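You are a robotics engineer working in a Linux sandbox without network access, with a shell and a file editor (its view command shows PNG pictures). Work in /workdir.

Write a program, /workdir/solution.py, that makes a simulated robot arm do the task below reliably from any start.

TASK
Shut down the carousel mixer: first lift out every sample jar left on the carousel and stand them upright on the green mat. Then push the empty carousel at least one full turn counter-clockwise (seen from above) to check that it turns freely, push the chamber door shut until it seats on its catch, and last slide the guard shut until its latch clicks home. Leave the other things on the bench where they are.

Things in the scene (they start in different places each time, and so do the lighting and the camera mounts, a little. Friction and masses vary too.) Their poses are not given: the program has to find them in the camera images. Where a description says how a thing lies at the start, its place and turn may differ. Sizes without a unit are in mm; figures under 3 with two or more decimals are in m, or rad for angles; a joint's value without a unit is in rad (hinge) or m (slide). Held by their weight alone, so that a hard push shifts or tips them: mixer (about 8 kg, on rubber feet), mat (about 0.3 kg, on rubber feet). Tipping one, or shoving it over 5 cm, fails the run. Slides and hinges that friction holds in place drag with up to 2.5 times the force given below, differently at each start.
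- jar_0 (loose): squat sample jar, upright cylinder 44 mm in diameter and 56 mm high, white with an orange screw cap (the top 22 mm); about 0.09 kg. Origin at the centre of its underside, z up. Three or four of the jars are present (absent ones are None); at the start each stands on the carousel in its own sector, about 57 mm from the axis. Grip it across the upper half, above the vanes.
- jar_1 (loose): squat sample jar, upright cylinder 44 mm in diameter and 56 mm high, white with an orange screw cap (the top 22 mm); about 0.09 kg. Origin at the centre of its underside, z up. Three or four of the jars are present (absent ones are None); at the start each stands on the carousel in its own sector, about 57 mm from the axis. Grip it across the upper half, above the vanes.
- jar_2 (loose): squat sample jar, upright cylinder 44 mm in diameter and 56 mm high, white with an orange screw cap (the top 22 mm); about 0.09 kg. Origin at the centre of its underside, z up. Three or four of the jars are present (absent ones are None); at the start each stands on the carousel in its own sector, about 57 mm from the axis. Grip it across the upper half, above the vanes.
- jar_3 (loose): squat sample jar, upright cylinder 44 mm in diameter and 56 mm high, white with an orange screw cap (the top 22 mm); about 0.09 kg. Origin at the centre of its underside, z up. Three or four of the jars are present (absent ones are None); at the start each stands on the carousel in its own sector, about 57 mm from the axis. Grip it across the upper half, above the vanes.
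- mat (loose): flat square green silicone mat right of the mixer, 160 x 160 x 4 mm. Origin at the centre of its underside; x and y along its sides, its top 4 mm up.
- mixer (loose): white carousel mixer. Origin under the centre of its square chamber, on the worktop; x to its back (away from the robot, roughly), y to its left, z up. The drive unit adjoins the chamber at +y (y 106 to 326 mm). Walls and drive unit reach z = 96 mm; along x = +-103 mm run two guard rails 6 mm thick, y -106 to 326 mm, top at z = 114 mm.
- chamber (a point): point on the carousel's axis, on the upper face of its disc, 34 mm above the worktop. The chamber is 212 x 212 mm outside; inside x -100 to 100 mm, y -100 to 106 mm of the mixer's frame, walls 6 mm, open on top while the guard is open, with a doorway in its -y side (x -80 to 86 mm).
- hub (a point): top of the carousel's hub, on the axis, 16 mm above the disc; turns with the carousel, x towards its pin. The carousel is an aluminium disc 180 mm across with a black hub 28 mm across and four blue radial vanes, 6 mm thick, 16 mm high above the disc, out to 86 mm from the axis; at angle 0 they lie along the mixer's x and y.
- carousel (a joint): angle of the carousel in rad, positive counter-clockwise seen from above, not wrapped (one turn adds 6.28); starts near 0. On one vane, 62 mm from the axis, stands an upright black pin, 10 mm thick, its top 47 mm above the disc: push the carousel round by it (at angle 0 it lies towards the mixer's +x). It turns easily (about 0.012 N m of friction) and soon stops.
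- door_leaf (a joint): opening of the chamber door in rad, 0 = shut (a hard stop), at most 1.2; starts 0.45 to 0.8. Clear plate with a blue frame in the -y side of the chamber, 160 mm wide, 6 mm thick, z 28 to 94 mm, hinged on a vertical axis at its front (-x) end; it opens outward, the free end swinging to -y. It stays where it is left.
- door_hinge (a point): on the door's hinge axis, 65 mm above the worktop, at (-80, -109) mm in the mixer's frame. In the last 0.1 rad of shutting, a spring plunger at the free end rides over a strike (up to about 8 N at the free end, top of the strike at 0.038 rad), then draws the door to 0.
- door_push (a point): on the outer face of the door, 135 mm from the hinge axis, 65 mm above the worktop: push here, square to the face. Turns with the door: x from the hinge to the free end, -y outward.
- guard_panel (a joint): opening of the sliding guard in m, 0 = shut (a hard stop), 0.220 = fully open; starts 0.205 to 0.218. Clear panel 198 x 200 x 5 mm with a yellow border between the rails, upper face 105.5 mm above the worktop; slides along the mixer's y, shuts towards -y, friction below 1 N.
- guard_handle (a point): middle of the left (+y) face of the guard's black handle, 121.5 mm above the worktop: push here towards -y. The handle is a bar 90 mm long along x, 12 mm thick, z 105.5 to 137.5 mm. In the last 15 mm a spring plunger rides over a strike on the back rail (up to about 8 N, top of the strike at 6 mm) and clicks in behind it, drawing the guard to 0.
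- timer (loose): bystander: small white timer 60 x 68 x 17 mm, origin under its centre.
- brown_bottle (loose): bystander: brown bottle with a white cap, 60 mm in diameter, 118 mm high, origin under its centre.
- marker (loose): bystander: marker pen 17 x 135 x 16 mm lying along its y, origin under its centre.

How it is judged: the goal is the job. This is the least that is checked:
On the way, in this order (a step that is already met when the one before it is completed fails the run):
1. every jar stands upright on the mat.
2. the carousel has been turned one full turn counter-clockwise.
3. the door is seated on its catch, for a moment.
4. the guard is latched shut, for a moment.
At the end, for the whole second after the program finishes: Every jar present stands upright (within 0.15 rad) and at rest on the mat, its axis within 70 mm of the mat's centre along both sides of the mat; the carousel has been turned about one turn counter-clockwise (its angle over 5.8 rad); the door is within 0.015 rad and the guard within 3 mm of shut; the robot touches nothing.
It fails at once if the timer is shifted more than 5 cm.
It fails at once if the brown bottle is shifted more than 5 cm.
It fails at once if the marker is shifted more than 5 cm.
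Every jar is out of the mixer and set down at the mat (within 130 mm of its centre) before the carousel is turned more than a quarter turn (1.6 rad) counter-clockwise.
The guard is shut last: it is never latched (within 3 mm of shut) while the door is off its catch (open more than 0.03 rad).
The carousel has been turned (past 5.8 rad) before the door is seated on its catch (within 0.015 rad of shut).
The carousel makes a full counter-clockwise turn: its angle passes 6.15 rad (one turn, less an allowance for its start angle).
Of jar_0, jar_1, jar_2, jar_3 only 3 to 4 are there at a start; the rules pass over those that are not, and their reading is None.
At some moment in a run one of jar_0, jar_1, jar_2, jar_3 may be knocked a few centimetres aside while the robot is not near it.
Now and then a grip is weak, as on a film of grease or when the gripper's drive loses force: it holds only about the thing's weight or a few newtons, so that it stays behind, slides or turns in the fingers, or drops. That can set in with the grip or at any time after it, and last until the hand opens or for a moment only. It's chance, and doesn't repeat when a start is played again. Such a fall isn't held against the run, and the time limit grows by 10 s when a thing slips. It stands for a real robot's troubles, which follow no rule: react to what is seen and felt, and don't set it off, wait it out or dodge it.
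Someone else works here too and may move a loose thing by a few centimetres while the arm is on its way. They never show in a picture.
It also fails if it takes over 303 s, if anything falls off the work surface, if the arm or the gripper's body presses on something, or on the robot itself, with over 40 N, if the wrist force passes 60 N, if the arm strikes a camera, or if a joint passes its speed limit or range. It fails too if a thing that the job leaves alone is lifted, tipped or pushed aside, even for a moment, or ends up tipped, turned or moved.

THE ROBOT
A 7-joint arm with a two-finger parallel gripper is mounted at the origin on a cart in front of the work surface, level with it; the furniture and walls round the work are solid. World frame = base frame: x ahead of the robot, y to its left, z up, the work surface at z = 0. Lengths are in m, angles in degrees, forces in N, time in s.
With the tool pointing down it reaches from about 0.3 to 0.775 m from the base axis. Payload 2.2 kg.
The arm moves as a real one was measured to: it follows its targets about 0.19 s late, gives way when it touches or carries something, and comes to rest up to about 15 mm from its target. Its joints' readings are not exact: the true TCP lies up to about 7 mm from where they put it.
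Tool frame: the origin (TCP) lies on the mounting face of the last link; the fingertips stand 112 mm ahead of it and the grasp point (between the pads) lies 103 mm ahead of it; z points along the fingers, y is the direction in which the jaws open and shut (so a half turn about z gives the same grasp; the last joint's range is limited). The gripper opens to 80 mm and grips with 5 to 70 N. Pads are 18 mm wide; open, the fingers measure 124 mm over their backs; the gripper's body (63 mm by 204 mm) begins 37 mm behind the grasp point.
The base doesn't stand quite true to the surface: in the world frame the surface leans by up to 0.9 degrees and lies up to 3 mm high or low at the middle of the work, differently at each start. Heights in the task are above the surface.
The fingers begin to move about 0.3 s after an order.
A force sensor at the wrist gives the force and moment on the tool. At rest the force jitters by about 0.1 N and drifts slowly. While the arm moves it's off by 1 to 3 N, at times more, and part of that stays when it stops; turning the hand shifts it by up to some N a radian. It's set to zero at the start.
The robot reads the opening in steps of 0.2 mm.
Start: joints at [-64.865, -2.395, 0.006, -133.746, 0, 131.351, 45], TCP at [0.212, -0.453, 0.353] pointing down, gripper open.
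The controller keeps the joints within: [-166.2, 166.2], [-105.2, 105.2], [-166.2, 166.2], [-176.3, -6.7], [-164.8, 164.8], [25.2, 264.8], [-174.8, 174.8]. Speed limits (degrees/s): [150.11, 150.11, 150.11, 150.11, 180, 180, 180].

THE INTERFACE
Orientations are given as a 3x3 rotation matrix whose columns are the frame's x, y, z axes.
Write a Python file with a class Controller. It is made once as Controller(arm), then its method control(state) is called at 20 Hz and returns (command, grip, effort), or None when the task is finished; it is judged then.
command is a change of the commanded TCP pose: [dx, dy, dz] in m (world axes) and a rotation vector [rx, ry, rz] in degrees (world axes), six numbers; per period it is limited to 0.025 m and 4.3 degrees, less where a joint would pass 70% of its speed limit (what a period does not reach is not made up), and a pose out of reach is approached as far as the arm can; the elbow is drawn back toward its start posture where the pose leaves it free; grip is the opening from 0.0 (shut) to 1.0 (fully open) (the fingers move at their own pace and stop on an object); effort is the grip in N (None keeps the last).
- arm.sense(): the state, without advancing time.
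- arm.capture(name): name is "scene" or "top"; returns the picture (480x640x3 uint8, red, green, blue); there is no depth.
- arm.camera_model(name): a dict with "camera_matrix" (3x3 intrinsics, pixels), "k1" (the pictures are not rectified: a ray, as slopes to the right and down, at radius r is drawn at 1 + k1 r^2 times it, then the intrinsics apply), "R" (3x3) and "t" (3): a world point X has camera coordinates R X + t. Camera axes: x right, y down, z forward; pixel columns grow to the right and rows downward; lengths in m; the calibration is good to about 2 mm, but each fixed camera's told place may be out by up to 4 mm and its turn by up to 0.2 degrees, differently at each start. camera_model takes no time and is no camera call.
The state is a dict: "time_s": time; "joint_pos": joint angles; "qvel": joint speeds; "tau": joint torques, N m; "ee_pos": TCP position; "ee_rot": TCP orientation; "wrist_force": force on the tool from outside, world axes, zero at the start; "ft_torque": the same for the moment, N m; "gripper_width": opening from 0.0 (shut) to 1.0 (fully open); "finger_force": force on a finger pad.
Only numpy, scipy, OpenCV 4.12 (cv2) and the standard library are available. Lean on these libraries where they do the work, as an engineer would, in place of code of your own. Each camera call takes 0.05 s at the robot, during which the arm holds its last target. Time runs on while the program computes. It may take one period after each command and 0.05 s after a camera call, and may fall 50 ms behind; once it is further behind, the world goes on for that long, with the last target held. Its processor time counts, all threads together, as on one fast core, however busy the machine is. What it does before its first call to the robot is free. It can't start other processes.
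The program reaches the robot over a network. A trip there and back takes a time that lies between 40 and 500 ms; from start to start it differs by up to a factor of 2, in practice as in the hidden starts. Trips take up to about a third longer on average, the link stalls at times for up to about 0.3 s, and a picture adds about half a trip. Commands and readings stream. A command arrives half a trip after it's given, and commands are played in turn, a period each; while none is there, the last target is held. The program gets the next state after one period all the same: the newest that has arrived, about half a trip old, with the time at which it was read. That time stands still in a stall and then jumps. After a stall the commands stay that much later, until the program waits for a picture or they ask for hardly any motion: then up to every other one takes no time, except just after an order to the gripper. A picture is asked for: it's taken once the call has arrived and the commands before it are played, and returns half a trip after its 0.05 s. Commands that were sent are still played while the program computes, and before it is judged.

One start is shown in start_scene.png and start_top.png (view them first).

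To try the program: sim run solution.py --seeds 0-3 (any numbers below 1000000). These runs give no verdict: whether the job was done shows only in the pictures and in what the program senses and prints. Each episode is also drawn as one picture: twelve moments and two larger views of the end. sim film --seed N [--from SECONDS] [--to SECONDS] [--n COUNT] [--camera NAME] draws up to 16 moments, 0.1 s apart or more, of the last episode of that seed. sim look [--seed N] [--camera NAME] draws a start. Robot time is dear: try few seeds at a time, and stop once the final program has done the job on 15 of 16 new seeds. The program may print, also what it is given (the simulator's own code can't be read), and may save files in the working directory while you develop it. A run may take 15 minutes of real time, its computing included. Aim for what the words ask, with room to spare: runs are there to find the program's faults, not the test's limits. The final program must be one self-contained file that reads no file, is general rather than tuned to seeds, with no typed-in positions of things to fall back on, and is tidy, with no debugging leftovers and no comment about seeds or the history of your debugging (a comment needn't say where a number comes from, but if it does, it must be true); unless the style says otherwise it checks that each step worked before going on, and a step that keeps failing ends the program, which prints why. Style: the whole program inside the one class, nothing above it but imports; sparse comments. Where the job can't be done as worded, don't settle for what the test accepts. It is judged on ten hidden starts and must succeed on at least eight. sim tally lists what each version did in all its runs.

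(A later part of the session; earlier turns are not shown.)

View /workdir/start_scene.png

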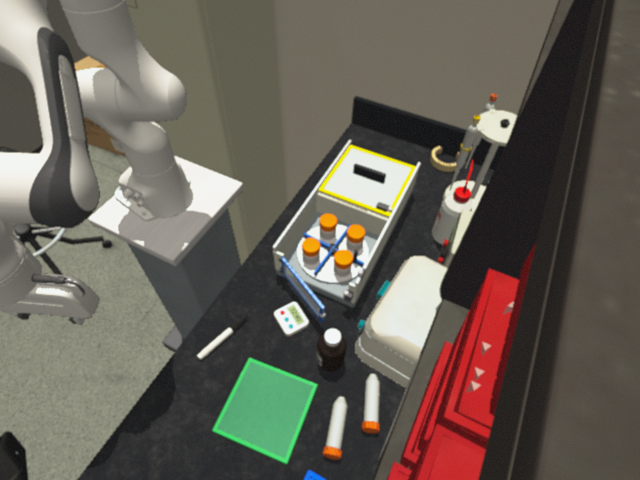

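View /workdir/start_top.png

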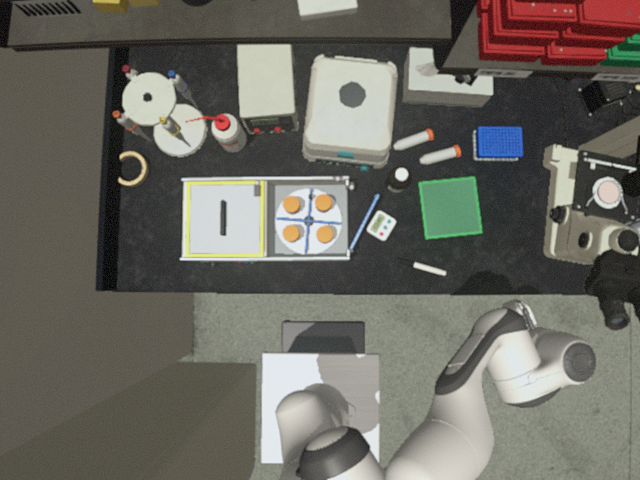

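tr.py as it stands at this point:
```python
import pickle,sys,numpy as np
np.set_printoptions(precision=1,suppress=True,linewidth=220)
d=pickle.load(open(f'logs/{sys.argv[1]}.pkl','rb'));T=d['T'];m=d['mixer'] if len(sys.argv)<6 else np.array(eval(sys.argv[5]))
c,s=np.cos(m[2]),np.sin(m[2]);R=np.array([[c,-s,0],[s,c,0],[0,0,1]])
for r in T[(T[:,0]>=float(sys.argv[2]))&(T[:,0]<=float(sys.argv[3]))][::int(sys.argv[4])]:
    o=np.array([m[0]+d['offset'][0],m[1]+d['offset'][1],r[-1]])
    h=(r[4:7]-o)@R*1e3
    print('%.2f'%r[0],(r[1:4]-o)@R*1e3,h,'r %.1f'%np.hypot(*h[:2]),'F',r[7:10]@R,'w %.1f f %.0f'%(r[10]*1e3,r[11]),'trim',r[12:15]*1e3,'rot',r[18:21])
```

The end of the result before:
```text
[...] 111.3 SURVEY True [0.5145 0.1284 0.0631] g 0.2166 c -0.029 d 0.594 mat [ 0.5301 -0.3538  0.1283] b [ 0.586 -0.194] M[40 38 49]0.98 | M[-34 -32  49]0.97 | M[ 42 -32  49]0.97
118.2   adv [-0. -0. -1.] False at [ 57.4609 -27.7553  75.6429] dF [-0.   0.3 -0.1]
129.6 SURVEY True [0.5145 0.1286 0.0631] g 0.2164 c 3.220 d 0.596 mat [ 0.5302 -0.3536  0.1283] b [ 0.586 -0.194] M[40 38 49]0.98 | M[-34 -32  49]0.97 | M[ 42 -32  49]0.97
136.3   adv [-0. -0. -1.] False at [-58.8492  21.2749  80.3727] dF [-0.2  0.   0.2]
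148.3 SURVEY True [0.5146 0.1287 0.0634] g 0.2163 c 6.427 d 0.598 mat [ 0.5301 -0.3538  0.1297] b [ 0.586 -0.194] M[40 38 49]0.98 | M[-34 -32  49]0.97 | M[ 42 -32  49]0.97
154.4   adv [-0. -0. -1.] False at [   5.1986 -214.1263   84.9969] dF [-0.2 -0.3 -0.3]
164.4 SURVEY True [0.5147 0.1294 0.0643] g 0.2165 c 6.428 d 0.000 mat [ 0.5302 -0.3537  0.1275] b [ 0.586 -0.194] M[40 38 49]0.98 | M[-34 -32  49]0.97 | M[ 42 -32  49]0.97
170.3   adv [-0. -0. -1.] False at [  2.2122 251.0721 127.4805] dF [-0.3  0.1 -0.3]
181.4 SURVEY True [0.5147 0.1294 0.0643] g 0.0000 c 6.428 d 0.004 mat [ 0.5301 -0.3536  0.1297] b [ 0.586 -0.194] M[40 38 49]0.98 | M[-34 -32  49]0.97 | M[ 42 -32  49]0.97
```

View /workdir/pics/film_21_2.png

```bash
cd /workdir; head -26 logs/002.txt; python3 tr.py 001 58.5 64 3; echo; python3 tr.py 001 111 122 6; echo; python3 tr.py 001 130 140 6; echo; python3 tr.py 001 151 156 4; echo; python3 tr.py 001 168.5 173 4
python3 - <<'E'
import pickle,numpy as np
for n in('001','002'):
    T=pickle.load(open(f'logs/{n}.pkl','rb'))['T'];q=T[:,21:28];dt=np.diff(T[:,0]);ok=dt>.03
    v=np.abs(np.diff(q,axis=0)[ok]/dt[ok,None]);print(q.min(0).round(),q.max(0).round(),v.max(0).round(),T[1:,0][ok][v.argmax(0)].round(1))
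E
```

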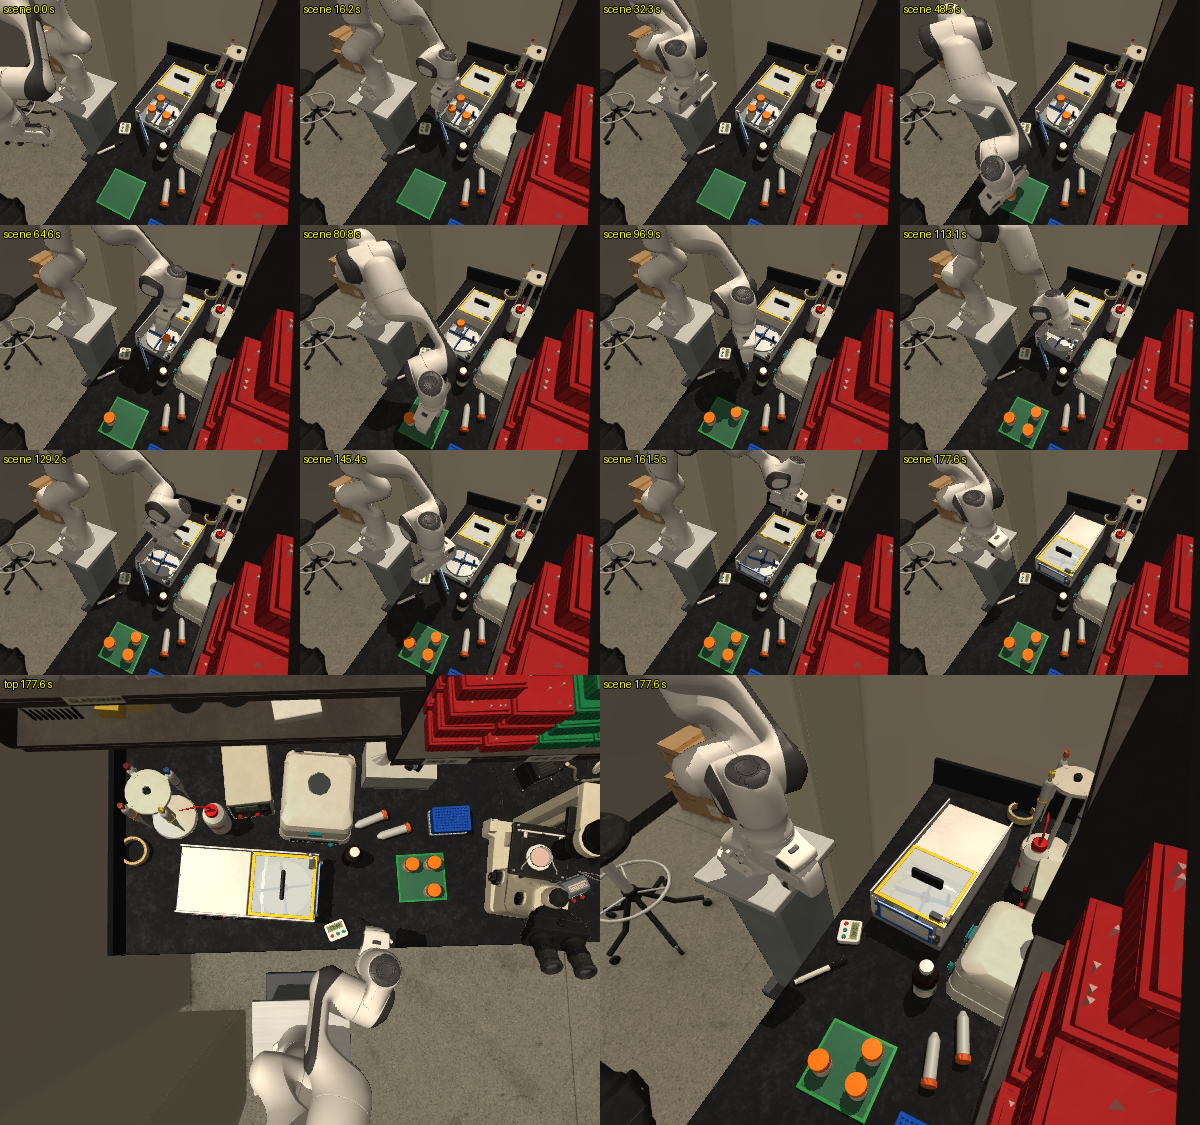

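```text
0.0 SURVEY True [0.5145 0.1284 0.0632] g 0.2158 c -0.031 d 0.600 mat [ 0.5303 -0.3537  0.127 ] b [ 0.586 -0.194] C[41 40 79]0.95 | C[ 45 -36  79]0.95 | C[-42 -38  79]0.94
6.4   adv [-0. -0. -1.] True at [  2.8181 146.1059 117.7152] dF [-2.7 -1.5  6.7]
7.1 touch [-0. -0. -1.] [2.7427 1.2816 3.2152]
11.5   adv [-0.1  1.   0. ] True at [ 0.7322 92.323  97.6858] dF [-0.9 -4.1  1.2]
12.2 touch [-0.1  1.   0. ] [ 1.026  -4.6214  2.901 ]
17.8   adv [-1.  -0.1 -0. ] True at [-82.7793 -44.1684 108.1222] dF [ 4.4  0.8 -3.4]
18.5 touch [-1.  -0.1 -0. ] [ 8.447  -3.3187 -2.6626]
22.1   adv [-0. -0. -1.] True at [-106.6325  -45.6058  123.4906] dF [-5.5 -0.7 11.1]
22.8 touch [-0. -0. -1.] [ 4.9125 -4.9826  3.7059]
26.8   adv [-0. -0. -1.] True at [101.2056 -45.5977 122.3644] dF [-2.  -0.5  4.1]
27.5 touch [-0. -0. -1.] [ 6.7464 -4.8585  2.5796]
27.5 cal [ 0.0085 -0.0041  0.0032] [-0.0055  0.    ]
30.3 SURVEY True [0.5145 0.1284 0.0631] g 0.2167 c -0.031 d 0.600 mat [ 0.53   -0.3537  0.1283] b [ 0.586 -0.194] C[41 40 79]0.95 | C[ 45 -36  79]0.94 | C[-42 -38  79]0.94
30.3 pick [0.4753 0.0881 0.074 ] [-90.   0.   0.] room 0.0184
32.6   track [-0.5 -0.3] 0.96
35.7   adv [-0. -0. -1.] False at [-41.8077 -37.7579  77.3998] dF [ 0.1 -0.1  0. ]
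39.1 lifted w 0.0430 f 45.0
40.6 place [-0.036 -0.036  0.044] [-83.   0.   0.] room 0.0500
45.6   adv [-0. -0. -1.] True at [ -47.7536 -520.9324   45.8195] dF [-0.5  1.   3.7]
49.6 SURVEY True [0.5145 0.1284 0.0629] g 0.2166 c -0.030 d 0.590 mat [ 0.5302 -0.3536  0.1244] b [ 0.586 -0.194] M[-64  32  49]0.98 | C[41 40 79]0.95 | C[ 44 -36  79]0.94
49.6 pick [ 0.4631 -0.3302  0.044 ] [-82.   0.   0.] room 0.0500
51.6   track [-0.2  1.6] 0.98
57.0   adv [-0. -0. -1.] False at [ -83.6139 -451.673    45.0867] dF [-0.2 -0.1  0.2]
60.1 lifted w 0.0430 f 45.0
60.1 place [-0.036 -0.036  0.044] [-83.   0.   0.] room 0.0500
64.3   adv [-0. -0. -1.] True at [ -47.814  -520.7301   44.4004] dF [-1.2  0.7  3.9]
58.52 [ 29.2 -28.3  74. ] [ 25.3 -28.7  76.2] r 38.2 F [-0.3  0.5  0.2] w 70.0 f 0 trim [4.  1.2 0.5] rot [ 0.1  0.  -0.2]
58.67 [ 29.2 -28.3  74. ] [ 25.3 -28.7  75.2] r 38.3 F [-0.1  0.7  0.2] w 70.0 f 0 trim [5.  1.2 0.5] rot [ 0.1  0.  -0.1]
58.83 [ 29.2 -28.3  74. ] [ 26.3 -28.6  75.8] r 38.9 F [-0.3  0.9 -0. ] w 70.0 f 0 trim [5.8 1.2 0.1] rot [ 0.1 -0.1 -0.1]
58.98 [ 29.2 -28.3  74. ] [ 27.4 -28.5  76.3] r 39.5 F [-0.2  0.7 -0.1] w 70.0 f 0 trim [ 6.3  1.2 -0.4] rot [ 0.1 -0.2 -0.1]
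59.12 [ 29.2 -28.3  74. ] [ 28.2 -28.4  76.2] r 40.0 F [-0.1  0.6 -0.1] w 70.0 f 0 trim [ 6.6  1.2 -0.9] rot [ 0.  -0.2 -0.1]
59.28 [ 29.2 -28.3  74. ] [ 28.8 -28.3  75.6] r 40.4 F [-0.3  0.7  0. ] w 70.0 f 0 trim [ 6.7  1.2 -1.4] rot [ 0.  -0.2 -0. ]
59.43 [ 29.2 -28.3  74. ] [ 29.2 -28.3  74.9] r 40.7 F [-0.4  0.3 -0.1] w 70.0 f 0 trim [ 6.8  1.2 -1.6] rot [ 0.  -0.2 -0. ]
59.58 [ 29.2 -28.3  74. ] [ 29.5 -28.3  74.4] r 40.8 F [0.  0.5 0.1] w 70.0 f 0 trim [ 6.7  1.2 -1.8] rot [ 0.  -0.2 -0. ]
59.73 [ 29.2 -28.3  74. ] [ 29.6 -28.3  74. ] r 40.9 F [-0.2  0.3  0. ] w 64.6 f 0 trim [ 6.7  1.2 -1.8] rot [ 0.  -0.1 -0. ]
59.88 [ 29.2 -28.3  74. ] [ 29.7 -28.2  73.8] r 41.0 F [0.  0.4 0.1] w 51.2 f 0 trim [ 6.6  1.2 -1.7] rot [ 0.  -0.1 -0. ]
60.02 [ 29.2 -28.3  74. ] [ 29.7 -28.3  73.7] r 41.0 F [-0.2  0.5  0.1] w 43.0 f 45 trim [ 6.4  1.2 -1.7] rot [ 0.  -0.1 -0. ]
60.17 [ 29.2 -28.3  74. ] [ 29.7 -28.3  73.7] r 41.0 F [-0.4  0.6  0.2] w 43.5 f 12 trim [ 6.3  1.2 -1.6] rot [ 0.  -0.1 -0. ]
60.33 [ 29.2 -28.3  74. ] [ 29.7 -28.3  73.7] r 41.0 F [-0.3  0.4  0.3] w 43.5 f 8 trim [ 6.2  1.2 -1.5] rot [ 0.  -0.1 -0. ]
60.48 [ 29.2 -28.3  74. ] [ 29.7 -28.3  73.7] r 41.0 F [-0.4  0.4  0.5] w 43.5 f 8 trim [ 6.1  1.2 -1.5] rot [ 0.  -0.1 -0. ]
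60.62 [ 29.2 -28.3  74. ] [ 29.7 -28.3  73.7] r 41.0 F [-0.6  0.5  0.5] w 43.5 f 8 trim [ 6.   1.2 -1.4] rot [ 0.  -0.1 -0. ]
60.77 [ 29.2 -28.3  74. ] [ 29.7 -28.3  73.7] r 41.0 F [-0.5  0.3  0.6] w 43.5 f 8 trim [ 5.9  1.2 -1.3] rot [ 0.  -0.1 -0. ]
60.93 [ 29.2 -28.3  74. ] [ 29.7 -28.3  73.7] r 41.0 F [-0.3  0.3  0.8] w 43.5 f 8 trim [ 5.7  1.2 -1.3] rot [ 0.  -0.1 -0. ]
61.08 [ 29.2 -28.3  74. ] [ 29.7 -28.3  73.7] r 41.0 F [-0.3  0.2  0.7] w 43.5 f 8 trim [ 5.6  1.2 -1.2] rot [ 0.  -0.1 -0. ]
61.23 [ 29.2 -28.3  74. ] [ 29.7 -28.3  73.7] r 41.0 F [-0.6  0.4  0.7] w 43.5 f 8 trim [ 5.5  1.2 -1.1] rot [ 0.  -0.1 -0. ]
61.38 [ 29.2 -28.3  74. ] [ 29.7 -28.3  73.7] r 41.0 F [-0.4  0.4  0.7] w 43.5 f 8 trim [ 5.4  1.2 -1.1] rot [ 0.  -0.1 -0. ]
61.52 [ 29.2 -28.3  74. ] [ 29.7 -28.3  73.7] r 41.0 F [-0.3  0.3  0.8] w 43.5 f 8 trim [ 5.3  1.2 -1. ] rot [ 0.  -0.1 -0. ]
61.68 [ 29.2 -28.3  74. ] [ 29.7 -28.3  73.7] r 41.0 F [-0.3  0.4  0.8] w 43.5 f 8 trim [ 5.1  1.2 -0.9] rot [ 0.  -0.1 -0. ]
61.83 [ 29.2 -28.3  75.9] [ 29.7 -28.3  73.7] r 41.0 F [-0.2  0.4  0.8] w 43.5 f 8 trim [ 5.   1.2 -0.9] rot [ 0.  -0.1 -0. ]
61.98 [ 29.2 -28.3  86.1] [ 29.7 -28.3  73.7] r 41.0 F [-0.2  0.4  0.8] w 43.5 f 8 trim [ 4.9  1.2 -0.8] rot [ 0.  -0.1 -0. ]
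62.12 [ 29.2 -28.3 102.8] [ 29.8 -28.3  73.8] r 41.1 F [-0.3  0.3 -0.7] w 43.5 f 8 trim [ 4.8  1.2 -0.8] rot [ 0.  -0.1 -0. ]
62.28 [ 29.2 -28.3 120.1] [ 31.7 -27.9  75.5] r 42.3 F [-0.1  0.  -2.1] w 43.5 f 8 trim [ 4.4  1.2 -0.8] rot [ 0.  -0.4  0. ]
62.42 [ 29.2 -28.3 137.3] [ 34.6 -27.7  84. ] r 44.3 F [-0.2  0.1 -1.4] w 43.5 f 8 trim [ 3.3  1.2 -0.8] rot [-0.  -0.7  0. ]
62.58 [ 29.2 -28.3 154.6] [ 36.3 -27.8 100.9] r 45.7 F [-0.7  0.4  0.3] w 39.3 f 0 trim [ 1.9  1.2 -0.8] rot [-0.1 -0.8 -0. ]
62.73 [ 29.2 -28.3 154.6] [ 37.  -27.8 121.3] r 46.3 F [ 0.1  0.9 -0.5] w 9.5 f 0 trim [ 0.4  1.3 -0.8] rot [-0.2 -0.9 -0. ]
62.88 [ 29.2 -28.3 154.6] [ 36.5 -27.9 141.2] r 45.9 F [0.5 1.2 0.4] w 0.5 f 0 trim [-1.   1.3 -0.8] rot [-0.2 -0.9 -0. ]
63.02 [ 36.  -27.7 150.4] [ 36.  -27.7 150.4] r 45.4 F [0.  0.9 0.3] w 0.5 f 0 trim [0. 0. 0.] rot [-0.2 -0.9 -0. ]
63.18 [ 36.  -27.7 150.4] [ 34.5 -27.7 150.3] r 44.3 F [-0.1  0.6 -0.2] w 0.5 f 0 trim [ 0.2 -0.  -0.1] rot [-0.2 -0.7 -0. ]
63.33 [ 36.  -27.7 150.4] [ 33.7 -28.3 149.4] r 44.0 F [-0.1  0.6 -0.3] w 0.5 f 0 trim [ 0.7 -0.   0.1] rot [-0.2 -0.5 -0. ]
63.48 [ 36.  -27.7 151.2] [ 33.7 -29.4 149.3] r 44.7 F [0.2 0.6 0.1] w 0.5 f 0 trim [1.3 0.2 0.4] rot [-0.2 -0.5 -0. ]
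63.62 [ 36.  -27.7 160.3] [ 33.6 -29.6 149.3] r 44.8 F [0.2 0.4 0.2] w 0.5 f 0 trim [1.9 0.6 0.6] rot [-0.2 -0.5 -0. ]
63.78 [ 36.  -27.7 179.4] [ 33.9 -29.5 149.9] r 45.0 F [-0.2  0.5 -0.4] w 0.5 f 0 trim [2.5 1.  0.6] rot [-0.1 -0.4 -0. ]
63.92 [ 36.  -27.7 192.6] [ 35.8 -29.3 152.8] r 46.2 F [ 0.   0.8 -0.6] w 0.5 f 0 trim [2.8 1.4 0.6] rot [-0.1 -0.1 -0. ]

111.03 [ 58.3 -26.3 108.1] [ 51.4 -26.5 108.8] r 57.8 F [-0.4 -0.2 -0.2] w 3.0 f 0 trim [9.  5.6 2.6] rot [-0.4  1.4  1.6]
111.33 [ 58.3 -26.3 108. ] [ 54.1 -26.2 110.8] r 60.1 F [-0.3 -0.1  0.3] w 3.0 f 0 trim [11.5  5.4  1.6] rot [-0.3  1.   1.2]
111.63 [ 58.3 -26.3 108. ] [ 56.3 -25.6 109.9] r 61.9 F [-0.4 -0.2  0.4] w 3.0 f 0 trim [12.8  5.1  0.4] rot [0.  0.7 0.4]
111.93 [ 58.3 -26.3  99.2] [ 57.9 -25.3 108.3] r 63.2 F [ 0.1 -0.3  0.1] w 3.0 f 0 trim [13.2  4.6 -0. ] rot [ 0.3  0.5 -0.2]
112.23 [ 58.3 -26.3  88.8] [ 58.  -25.6 102.1] r 63.4 F [-0.4 -0.4  0. ] w 3.0 f 0 trim [13.2  4.2 -0. ] rot [ 0.3  0.3 -0.3]
112.54 [ 58.3 -26.3  78.3] [ 57.9 -25.9  90.4] r 63.4 F [-0.  -0.2  0.7] w 3.0 f 0 trim [13.4  3.9 -0. ] rot [ 0.3  0.2 -0.2]
112.83 [ 58.3 -26.3  76. ] [ 58.2 -26.1  80.3] r 63.7 F [-0.3 -0.4  0.1] w 3.0 f 0 trim [13.5  3.8 -0. ] rot [ 0.3  0.2 -0.1]
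113.14 [ 58.3 -26.3  76. ] [ 59.  -26.2  75. ] r 64.5 F [-0.6  0.2  0.3] w 3.0 f 0 trim [13.3  3.7 -0. ] rot [ 0.2  0.1 -0.1]
113.44 [ 58.3 -26.1  76. ] [ 59.6 -26.1  75.4] r 65.1 F [-0.3 -0.   0.1] w 3.0 f 0 trim [12.8  3.7  0.3] rot [ 0.1  0.  -0. ]
113.74 [ 58.1 -19.5  76.1] [ 59.8 -26.   75.7] r 65.2 F [-0.5  0.4 -0.1] w 3.0 f 0 trim [12.1  3.7  0.5] rot [ 0.1 -0.  -0. ]
114.04 [58.8 -9.5 76.1] [ 59.6 -21.2  76.1] r 63.3 F [-0.7 -0.5 -0.1] w 3.0 f 0 trim [11.3  3.8  0.6] rot [ 0.1 -0.1 -4.3]
114.33 [59.4  0.3 76.1] [58.1 -9.4 75.8] r 58.9 F [-0.1 -0.2  0.2] w 3.0 f 0 trim [11.   3.8  0.5] rot [ -0.4  -0.1 -11. ]
114.63 [58.3 10.1 76.1] [57.3 -0.1 75.3] r 57.3 F [-0.1 -0.6 -0.1] w 3.0 f 0 trim [11.9  3.6  0.9] rot [ -0.7  -0.1 -11.9]
114.94 [55.7 19.6 76.1] [57.5  7.5 76.2] r 58.0 F [-0.5 -0.9 -0.3] w 3.0 f 0 trim [12.7  3.6  1. ] rot [ -0.6  -1.  -11.7]
115.23 [51.5 28.5 76.1] [55.9 17.1 76.4] r 58.5 F [ 0.2 -0.9  0.2] w 3.0 f 0 trim [13.1  3.7  0.9] rot [ -0.6  -1.3 -12. ]
115.53 [46.  36.6 76.1] [52.9 25.7 76.5] r 58.8 F [ 0.2 -0.1  0.1] w 3.0 f 0 trim [13.2  3.7  0.6] rot [ -0.8  -1.4 -12. ]
115.84 [39.2 43.7 76.1] [48.3 33.8 76.4] r 59.0 F [-0.2 -0.3 -0.3] w 3.0 f 0 trim [13.2  3.7  0.4] rot [ -1.   -1.5 -11.8]
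116.13 [31.3 49.5 76. ] [42.7 40.7 76.3] r 59.0 F [ 0.4 -0.6  0.8] w 3.0 f 0 trim [13.1  3.6  0.3] rot [ -1.2  -1.7 -12. ]
116.44 [22.5 54.  76. ] [35.6 46.3 75.9] r 58.4 F [-0.   0.5 -0.2] w 3.0 f 0 trim [13.1  3.6  0.2] rot [ -1.5  -2.1 -11.5]
116.74 [13.2 57.  76. ] [27.8 50.2 75.2] r 57.3 F [0.5 0.1 0.2] w 3.0 f 0 trim [13.3  3.9  0.4] rot [ -1.8  -2.5 -11.4]
117.03 [ 3.5 58.4 75.9] [19.6 53.5 74.9] r 57.0 F [0.6 0.2 0.3] w 3.0 f 0 trim [13.6  4.6  0.9] rot [ -1.8  -2.7 -11.6]
117.34 [-6.4 58.2 75.9] [10.7 56.  74.5] r 57.0 F [0.4 0.6 0.2] w 3.0 f 0 trim [13.9  5.4  1.5] rot [ -1.7  -2.9 -11.4]
117.64 [-16.   56.4  75.9] [ 2.2 56.9 73.6] r 56.9 F [-0.4  0.9 -0.1] w 3.0 f 0 trim [14.   6.2  2.5] rot [ -1.2  -2.9 -11.4]
117.93 [-25.3  53.1  75.8] [-6.4 56.  72.5] r 56.4 F [-0.   0.7  0.5] w 3.0 f 0 trim [13.9  7.3  4. ] rot [ -0.2  -2.8 -11.9]
118.23 [-33.8  48.3  75.8] [-15.8  56.3  74.4] r 58.5 F [ 0.3  0.9 -0.2] w 3.0 f 0 trim [13.8  8.   5.2] rot [  0.5  -2.8 -11.9]
118.53 [-41.5  42.1  75.7] [-24.6  53.3  75.1] r 58.7 F [-0.3  0.9 -0.7] w 3.0 f 0 trim [13.7  8.1  5.7] rot [  0.5  -2.9 -11.8]
118.84 [-48.   34.7  75.7] [-32.4  47.7  75. ] r 57.7 F [-0.4  1.1  0.5] w 3.0 f 0 trim [13.4  8.6  6.1] rot [  0.5  -2.9 -11.5]
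119.14 [-53.2  26.4  75.7] [-38.8  40.8  74.8] r 56.3 F [-0.4  1.9 -0.1] w 3.0 f 0 trim [12.6  9.5  6.7] rot [  0.5  -3.  -11.5]
119.44 [-57.   17.4  75.7] [-44.8  34.1  75. ] r 56.3 F [-0.5  0.8 -1.4] w 3.0 f 0 trim [11.3 10.6  7.2] rot [  0.8  -2.9 -11.7]
119.73 [-59.3   7.8  75.7] [-49.5  27.9  75.8] r 56.8 F [-0.5  0.2  0.4] w 3.0 f 0 trim [ 9.9 11.4  7.5] rot [  1.4  -2.7 -12.4]
120.03 [-60.   -1.5  75.7] [-52.2  20.2  76.4] r 55.9 F [-1.5  0.9  0.5] w 3.0 f 0 trim [ 8.2 12.1  7.4] rot [  1.6  -2.7 -12. ]
120.34 [-59.9  -3.6  75.8] [-52.3  11.6  76.2] r 53.6 F [-0.6  0.7  0.6] w 3.0 f 0 trim [ 5.5 12.7  7.2] rot [ 1.5 -2.7 -4.9]
120.64 [-59.9  -3.6  75.8] [-53.4   7.2  76.1] r 53.9 F [-0.5  0.7 -0.1] w 3.0 f 0 trim [ 2.6 13.1  7.1] rot [ 1.  -2.7 -1.1]
120.93 [-60.8  -0.6  75.9] [-55.7   4.7  76. ] r 55.9 F [-0.2  0.6  0.1] w 3.0 f 0 trim [-0.1 11.2  7. ] rot [ 0.1 -2.6 -0.1]
121.23 [-63.1   7.6  76. ] [-58.9   4.5  75.9] r 59.1 F [-0.5  0.6  0.1] w 3.0 f 0 trim [-2.1 10.4  7. ] rot [-0.2 -2.2  0.1]
121.54 [-63.2   7.9  81.4] [-63.6  11.7  75.9] r 64.6 F [-1.1  0.2 -0.1] w 3.0 f 0 trim [-2.9 10.3  7. ] rot [-0.3 -1.9  0.2]
121.84 [-63.2   7.9 120.6] [-64.2  12.6  78.2] r 65.4 F [-1.   0.8 -0.4] w 3.0 f 0 trim [-2.8  9.1  7.4] rot [-0.2 -1.8  0.1]

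130.02 [-61.1  17.9 106.2] [-61.1  19.5 108.8] r 64.2 F [0.2 0.1 0. ] w 3.0 f 0 trim [12.   4.3  1. ] rot [ 0.8  1.2 -0.4]
130.31 [-61.1  17.9  95.7] [-59.3  18.2 107.7] r 62.1 F [-0.1  0.3  0.1] w 3.0 f 0 trim [11.4  4.   0.9] rot [ 0.2  0.9 -0.3]
130.61 [-61.1  17.9  85.2] [-57.1  17.3 106.1] r 59.7 F [ 0.1 -0.4  0.2] w 3.0 f 0 trim [10.1  4.2  0.9] rot [-0.3  0.4 -0.3]
130.91 [-61.1  17.9  76. ] [-56.8  17.2  97.5] r 59.4 F [ 0.5 -0.1 -0.3] w 3.0 f 0 trim [7.9 4.8 0.9] rot [-0.6 -0.  -0.2]
131.21 [-61.1  17.9  76. ] [-58.5  17.   86. ] r 60.9 F [-0.2 -0.6 -0.7] w 3.0 f 0 trim [6.4 5.3 0.9] rot [-0.8 -0.1 -0.1]
131.52 [-61.1  17.9  76. ] [-60.3  16.7  79.3] r 62.6 F [-0.2  0.2 -0.2] w 3.0 f 0 trim [5.8 5.9 0.3] rot [-1.  -0.1 -0.1]
131.81 [-61.1  17.9  76. ] [-60.7  17.4  78.7] r 63.2 F [ 0.  -0.4 -0. ] w 3.0 f 0 trim [ 5.5  6.2 -1.1] rot [-0.9 -0.  -0. ]
132.11 [-61.1  17.8  76. ] [-61.2  17.8  78. ] r 63.8 F [ 0.2 -0.  -0.4] w 3.0 f 0 trim [ 5.5  6.3 -2.2] rot [-0.6 -0.  -0. ]
132.42 [-60.5  12.8  76. ] [-61.6  18.   77.2] r 64.2 F [-0.1 -0.1 -0.3] w 3.0 f 0 trim [ 5.7  6.3 -2.9] rot [-0.3 -0.  -0. ]
132.71 [-59.8   2.8  75.8] [-61.7  17.2  76.6] r 64.0 F [-0.  -0.  -0.1] w 3.0 f 0 trim [ 6.   6.3 -3.3] rot [-0.2 -0.1 -2.6]
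133.02 [-59.7  -7.   75.8] [-60.4   9.3  76. ] r 61.1 F [-0.2 -0.1 -0.6] w 3.0 f 0 trim [ 6.3  6.3 -3.4] rot [ -0.1  -0.  -12. ]
133.32 [-57.9 -16.6  75.8] [-60.    1.5  75.1] r 60.1 F [0.1 0.5 0.9] w 3.0 f 0 trim [ 6.4  6.3 -3.2] rot [  0.9   0.3 -16.5]
133.62 [-54.6 -25.9  75.8] [-59.5  -6.8  74.1] r 59.9 F [0.5 0.8 0.2] w 3.0 f 0 trim [ 6.2  6.3 -2.5] rot [  0.8   0.6 -16.8]
133.91 [-49.9 -34.4  75.8] [-56.9 -16.5  73. ] r 59.3 F [ 0.2  0.6 -0.3] w 3.0 f 0 trim [ 5.8  6.2 -1.3] rot [  0.5   0.8 -17.1]
134.22 [-43.8 -42.1  75.9] [-52.5 -26.1  71.7] r 58.6 F [-0.2  0.5 -0.4] w 3.0 f 0 trim [5.  5.8 0.5] rot [  0.3   0.9 -16.9]
134.51 [-36.5 -48.6  75.9] [-46.9 -34.6  70.8] r 58.3 F [ 0.   0.1 -1. ] w 3.0 f 0 trim [4.  5.2 2.9] rot [ -0.    1.  -17.2]
134.81 [-28.2 -53.9  76. ] [-40.8 -42.6  72. ] r 59.0 F [ 0.1  1.2 -0.8] w 3.0 f 0 trim [3.2 4.6 5.1] rot [ -0.3   1.  -17.2]
135.11 [-19.2 -57.8  76. ] [-33.9 -50.   74.4] r 60.4 F [ 0.   0.6 -0.7] w 3.0 f 0 trim [2.8 4.2 6.4] rot [ -0.5   0.9 -17.2]
135.42 [ -9.7 -60.1  76.1] [-25.6 -56.1  76.4] r 61.7 F [0.3 0.1 0.1] w 3.0 f 0 trim [2.9 4.3 6.5] rot [ -0.8   0.8 -17. ]
135.72 [  0.  -60.9  76.1] [-16.6 -60.1  77.3] r 62.4 F [ 0.7  0.6 -0.8] w 3.0 f 0 trim [3.1 4.8 6. ] rot [ -1.    0.7 -17. ]
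136.02 [  9.8 -60.   76.2] [ -7.  -62.1  77.7] r 62.5 F [-0.1  0.4 -0.2] w 3.0 f 0 trim [3.2 5.5 5.3] rot [ -1.2   0.5 -17. ]
136.31 [ 19.3 -57.6  76.2] [  2.1 -62.4  78.9] r 62.4 F [-0.4  0.3 -0.4] w 3.0 f 0 trim [3.3 6.2 4.2] rot [ -1.4   0.3 -17.2]
136.62 [ 28.2 -53.6  76.2] [ 11.3 -60.8  80.8] r 61.9 F [ 0.1  0.7 -0.5] w 3.0 f 0 trim [3.2 6.7 2.3] rot [ -1.6  -0.  -16.9]
136.92 [ 36.4 -48.3  76.3] [ 19.6 -57.7  82.1] r 60.9 F [-0.9  1.7 -0.1] w 3.0 f 0 trim [ 3.2  6.8 -0.4] rot [ -1.7  -0.3 -17. ]
137.21 [ 43.6 -41.6  76.3] [ 25.2 -53.4  80.3] r 59.1 F [-0.2  0.  -0.5] w 3.0 f 0 trim [ 3.5  6.3 -2.9] rot [ -1.7  -0.4 -17.2]
137.51 [ 49.6 -33.9  76.3] [ 30.9 -48.   77.9] r 57.1 F [-1.   0.4  0.2] w 3.0 f 0 trim [ 4.6  4.9 -4.3] rot [ -1.7  -0.5 -17.3]
137.82 [ 54.3 -25.3  76.3] [ 38.7 -41.2  75.7] r 56.6 F [-1.1  0.8 -0.2] w 3.0 f 0 trim [ 6.1  3.3 -4.6] rot [ -1.7  -0.7 -17.1]
138.11 [ 57.5 -16.   76.3] [ 45.8 -33.9  74.5] r 57.0 F [-1.   0.5 -0. ] w 3.0 f 0 trim [ 7.7  2.1 -4. ] rot [ -1.8  -0.9 -17.3]
138.42 [59.2 -6.4 76.3] [ 52.2 -24.3  74.2] r 57.6 F [-1.   0.6 -0.3] w 3.0 f 0 trim [ 9.1  1.4 -3.2] rot [ -2.2  -1.1 -16.9]
138.71 [59.2  3.2 76.3] [ 56.3 -18.5  74.3] r 59.3 F [-1.3  0.6 -0.3] w 3.0 f 0 trim [ 9.8  1.1 -2.4] rot [ -2.7  -1.4 -16.6]
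139.02 [58.9  6.7 76.2] [59.8 -8.5 74.3] r 60.5 F [-0.5  0.6 -0.2] w 3.0 f 0 trim [10.   1.  -1.5] rot [ -3.   -1.4 -10.1]
139.31 [58.9  6.7 76.1] [63.8 -1.5 74.8] r 63.8 F [-1.   1.  -0.3] w 3.0 f 0 trim [ 8.9  1.  -0.8] rot [-2.8 -1.6 -2.4]
139.61 [59.5  5.  76. ] [66.8 -1.  75.3] r 66.8 F [-0.9  0.6 -0.2] w 3.0 f 0 trim [ 6.2  2.4 -0.4] rot [-2.6 -1.7 -0.7]
139.92 [62.9 -3.8 75.9] [65.7 -0.7 73.7] r 65.7 F [-0.5  0.2 -0.4] w 3.0 f 0 trim [4.  3.1 0.3] rot [-2.3 -1.4 -0.3]

151.01 [  41.2 -161.9   85.3] [  34.3 -178.7   83.9] r 182.0 F [-1.4 -0.2 -0.5] w 0.5 f 0 trim [ 8.9  3.9 -1.4] rot [-0.2 -0.8  0.8]
151.21 [  43.9 -154.2   85.2] [  38.6 -169.8   84. ] r 174.1 F [-2.3 -0.8 -0.2] w 0.5 f 0 trim [ 8.7  4.1 -1.1] rot [-0.1 -0.6  0.8]
151.41 [  44.4 -152.5   85.1] [  42.1 -160.9   84.1] r 166.3 F [-1.7 -0.8 -0. ] w 0.5 f 0 trim [ 8.6  4.1 -0.8] rot [-0.1 -0.4  0.8]
151.61 [  44.4 -152.5   85. ] [  44.5 -154.4   84.3] r 160.7 F [-1.1 -0.1  0. ] w 0.5 f 0 trim [ 8.4  4.2 -0.5] rot [-0.1 -0.3  0.8]
151.81 [  44.5 -150.    85. ] [  45.3 -153.3   84.5] r 159.8 F [-1.  -0.2 -0.4] w 0.5 f 0 trim [ 8.2  4.3 -0.4] rot [-0.1 -0.3  0.7]
152.01 [  44.5 -145.    85. ] [  45.8 -153.3   84.9] r 160.0 F [-0.8 -0.4 -0.2] w 0.5 f 0 trim [ 7.8  4.5 -0.3] rot [-0.  -0.3  0.7]
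152.21 [  44.5 -140.    85. ] [  45.9 -150.9   84.8] r 157.7 F [-0.5 -0.7 -0.4] w 0.5 f 0 trim [ 7.4  4.6 -0.2] rot [-0.  -0.3  0.7]
152.42 [  44.5 -135.    84.9] [  46.5 -145.5   84.8] r 152.7 F [-0.5 -0.7 -0.2] w 0.5 f 0 trim [ 6.8  4.6 -0.2] rot [-0.  -0.3  0.7]
152.62 [  44.5 -130.    84.9] [  46.8 -142.9   84.8] r 150.3 F [-0.5 -2.6  0.4] w 0.5 f 1 trim [ 6.1  4.7 -0.1] rot [-0.1 -0.3  0.6]
152.81 [  44.5 -125.    84.9] [  46.8 -142.5   84.7] r 150.0 F [-0.5 -5.1  1. ] w 0.5 f 2 trim [ 5.3  4.8 -0.1] rot [-0.2 -0.2  0.5]
153.02 [  44.5 -120.    84.9] [  46.8 -142.2   84.7] r 149.7 F [-1.  -7.   1.8] w 0.5 f 4 trim [ 4.6  4.9 -0. ] rot [-0.3 -0.2  0.4]
153.21 [  44.5 -115.    84.9] [  46.8 -141.9   84.6] r 149.4 F [-1.1 -9.2  3.1] w 0.5 f 5 trim [3.9 4.9 0. ] rot [-0.4 -0.2  0.2]
153.41 [  44.5 -110.    84.9] [  46.7 -141.6   84.6] r 149.2 F [ -1.6 -11.4   3.9] w 0.5 f 6 trim [3.2 5.  0.1] rot [-0.5 -0.2  0.1]
153.62 [  44.5 -105.    84.9] [  46.7 -141.4   84.6] r 148.9 F [ -1.6 -13.5   3.8] w 0.5 f 7 trim [2.4 5.1 0.2] rot [-0.6 -0.1  0. ]
153.81 [  44.5 -100.    84.8] [  46.7 -141.2   84.6] r 148.7 F [ -1.6 -15.6   4. ] w 0.5 f 8 trim [1.7 5.2 0.3] rot [-0.6 -0.1 -0.1]
154.02 [ 44.5 -95.   84.8] [  46.7 -141.    84.7] r 148.5 F [ -1.6 -17.6   3.5] w 0.5 f 9 trim [1.  5.2 0.3] rot [-0.7 -0.1 -0.2]
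154.21 [ 44.5 -90.   84.8] [  46.7 -140.8   84.7] r 148.3 F [ -1.7 -19.5   3.4] w 0.5 f 10 trim [0.3 5.3 0.4] rot [-0.8 -0.1 -0.3]
154.42 [ 44.5 -85.   84.8] [  46.6 -140.6   84.7] r 148.1 F [ -1.7 -21.8   3.4] w 0.5 f 11 trim [-0.4  5.4  0.4] rot [-0.8 -0.1 -0.4]
154.61 [ 44.6 -80.   84.7] [  47.3 -131.5   84.6] r 139.7 F [-0.8 -5.5  2. ] w 0.5 f 1 trim [-1.1  5.5  0.4] rot [-0.5 -0.1 -0.2]
154.82 [ 44.7 -83.1  84.7] [  47.4 -128.8   84.7] r 137.3 F [  0.8 -21.    1.9] w 0.5 f 10 trim [-2.1  5.6  0.5] rot [-0.7 -0.1 -0.2]
155.01 [ 45.3 -97.   84.7] [  47.5 -128.8   84.7] r 137.3 F [  0.8 -20.7   1.9] w 0.5 f 10 trim [-3.2  5.7  0.5] rot [-0.7 -0.1 -0.2]
155.21 [  46.1 -114.    84.7] [  47.4 -129.2   84.7] r 137.6 F [  0.1 -16.8   1.5] w 0.5 f 8 trim [-2.8  5.8  0.5] rot [-0.6 -0.1 -0.5]
155.42 [  46.9 -131.    84.7] [  47.3 -129.8   84.6] r 138.2 F [ 0.9 -8.9  1.1] w 0.5 f 4 trim [-2.9  5.8  0.5] rot [-0.2 -0.1 -0.7]
155.61 [  47.4 -142.5   84.7] [  47.  -130.7   84.5] r 138.9 F [ 0.6 -1.4  0.6] w 0.5 f 1 trim [-3.   5.8  0.5] rot [ 0.2 -0.1 -0.4]
155.81 [  47.4 -143.8   84.8] [  44.4 -134.9   83.6] r 142.0 F [-0.9 -0.2 -0.2] w 0.5 f 0 trim [-2.5  5.8  0.8] rot [0.6 0.4 0. ]

168.53 [  0.   76.8 126.6] [ -0.4 109.  127.9] r 109.0 F [0.1 1.2 0.1] w 0.5 f 1 trim [-1.  10.7  5.7] rot [0.  0.1 0. ]
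168.73 [ -0.   62.9 126.6] [ -0.4  95.  127.9] r 95.0 F [0.4 2.2 0.6] w 0.5 f 1 trim [-0.8 10.7  5.4] rot [0.1 0.1 0. ]
168.93 [  0.   48.9 126.6] [ -0.4  81.1 127.9] r 81.1 F [-0.3  1.8  0.3] w 0.5 f 1 trim [-0.7 10.7  5.2] rot [0.1 0.1 0. ]
169.13 [ -0.   37.5 126.6] [ -0.3  67.1 127.8] r 67.1 F [0.1 1.5 0.1] w 0.5 f 1 trim [-0.6 10.7  4.9] rot [0.1 0.1 0. ]
169.34 [ -0.   35.  126.8] [ -0.3  52.8 127.8] r 52.8 F [-0.6  1.4  0. ] w 0.5 f 1 trim [-0.5 10.7  4.6] rot [0.1 0.1 0. ]
169.54 [ -0.   35.  126.9] [ -0.3  43.2 127.8] r 43.2 F [ 0.3  0.9 -0.3] w 0.5 f 0 trim [-0.4 10.7  4.4] rot [ 0.1  0.1 -0. ]
169.73 [ -0.   32.5 126.9] [ -0.3  41.5 127.8] r 41.5 F [0.  1.2 0.3] w 0.5 f 0 trim [-0.3 10.7  4.1] rot [ 0.1  0.1 -0. ]
169.94 [  0.   27.5 126.9] [ -0.3  41.5 127.8] r 41.5 F [0.3 1.7 0. ] w 0.5 f 0 trim [-0.3  9.7  3.9] rot [ 0.1  0.  -0. ]
170.13 [  0.   22.5 127. ] [ -0.3  39.2 127.7] r 39.2 F [-0.1  1.7  0.7] w 0.5 f 1 trim [-0.3  9.7  3.6] rot [ 0.1 -0.   0. ]
170.34 [  0.   17.5 127. ] [ -0.3  33.  127.7] r 33.0 F [-0.6  1.2  0.9] w 0.5 f 1 trim [-0.2  9.7  3.4] rot [ 0.1  0.  -0. ]
170.53 [  0.   12.5 127.1] [ -0.3  29.3 127.8] r 29.3 F [-0.3  4.6  0.3] w 0.5 f 2 trim [-0.1  9.7  3.1] rot [ 0.1 -0.   0.1]
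170.73 [  0.    7.5 127.1] [ -0.3  29.2 127.7] r 29.2 F [-0.5  6.1  0.5] w 0.5 f 3 trim [0.  9.7 2.9] rot [ 0.2 -0.1  0.3]
170.94 [  0.    2.5 127.1] [ -0.3  28.8 127.7] r 28.8 F [-0.7  8.8  0.1] w 0.5 f 4 trim [0.1 9.7 2.7] rot [ 0.3 -0.2  0.5]
171.14 [  0.   -2.5 127.1] [ -0.3  28.2 127.7] r 28.2 F [-0.5 10.9  0. ] w 0.5 f 5 trim [0.2 9.7 2.5] rot [ 0.3 -0.2  0.6]
171.34 [  0.   -7.5 127.1] [ -0.3  27.9 127.7] r 27.9 F [-0.6 12.9  0.2] w 0.5 f 6 trim [0.3 9.7 2.3] rot [ 0.4 -0.3  0.8]
171.53 [  0.  -12.5 127.1] [ -0.3  27.7 127.7] r 27.7 F [-0.5 15.3  0.1] w 0.5 f 7 trim [0.4 9.6 2.1] rot [ 0.5 -0.3  0.8]
171.74 [  0.  -17.5 127.1] [ -0.3  27.4 127.8] r 27.4 F [-0.7 14.7  0.4] w 0.5 f 7 trim [0.5 9.6 1.9] rot [ 0.6 -0.3  1. ]
171.94 [ -0.  -21.2 127.3] [ -0.1  13.6 127.7] r 13.6 F [-1.3 34.6 -3.2] w 0.5 f 21 trim [0.6 9.6 1.7] rot [ 0.6 -0.2  0.3]
172.14 [ -0.  -15.7 127.3] [ -0.2  13.5 127.7] r 13.5 F [-0.6 14.6  0.1] w 0.5 f 7 trim [0.7 9.6 1.6] rot [ 0.7 -0.2  0.6]
172.34 [ -0.   -0.5 127.5] [ -0.2  13.6 127.7] r 13.6 F [-0.4 13.9  0.3] w 0.5 f 7 trim [0.7 9.6 1.5] rot [ 0.7 -0.1  0.6]
172.54 [ -0.1  16.1 127.6] [ -0.3  13.9 127.7] r 13.9 F [0.3 7.9 0.4] w 0.5 f 4 trim [0.8 9.6 1.5] rot [ 0.7 -0.1  0.6]
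172.74 [ -0.1  27.3 127.7] [ -0.4  14.5 127.7] r 14.5 F [-0.1  1.   0.3] w 0.5 f 0 trim [0.9 9.6 1.4] rot [ 0.6 -0.2  0.4]
172.93 [ -0.1  28.6 127.6] [ -1.5  19.4 127.7] r 19.4 F [-0.4  0.1  0.3] w 0.5 f 0 trim [1.1 9.6 1.4] rot [ 0.3 -0.2  0.1]
[ -65.  -29.  -18. -166.  -70.  110. -134.] [ 24.  54.  51. -77.  25. 186. 154.] [ 36.  62.  42.  84.  94.  39. 123.] [114.7 106.  141.1 105.6 142.1 142.3 109.5]
[ -65.  -30.  -22. -167.  -64.  110. -107.] [ 33.  47.  49. -90.  26. 185. 154.] [ 41.  64.  39.  76.  80.  35. 123.] [165.9  51.1 131.7  89.1 147.  114.2 114.6]
```

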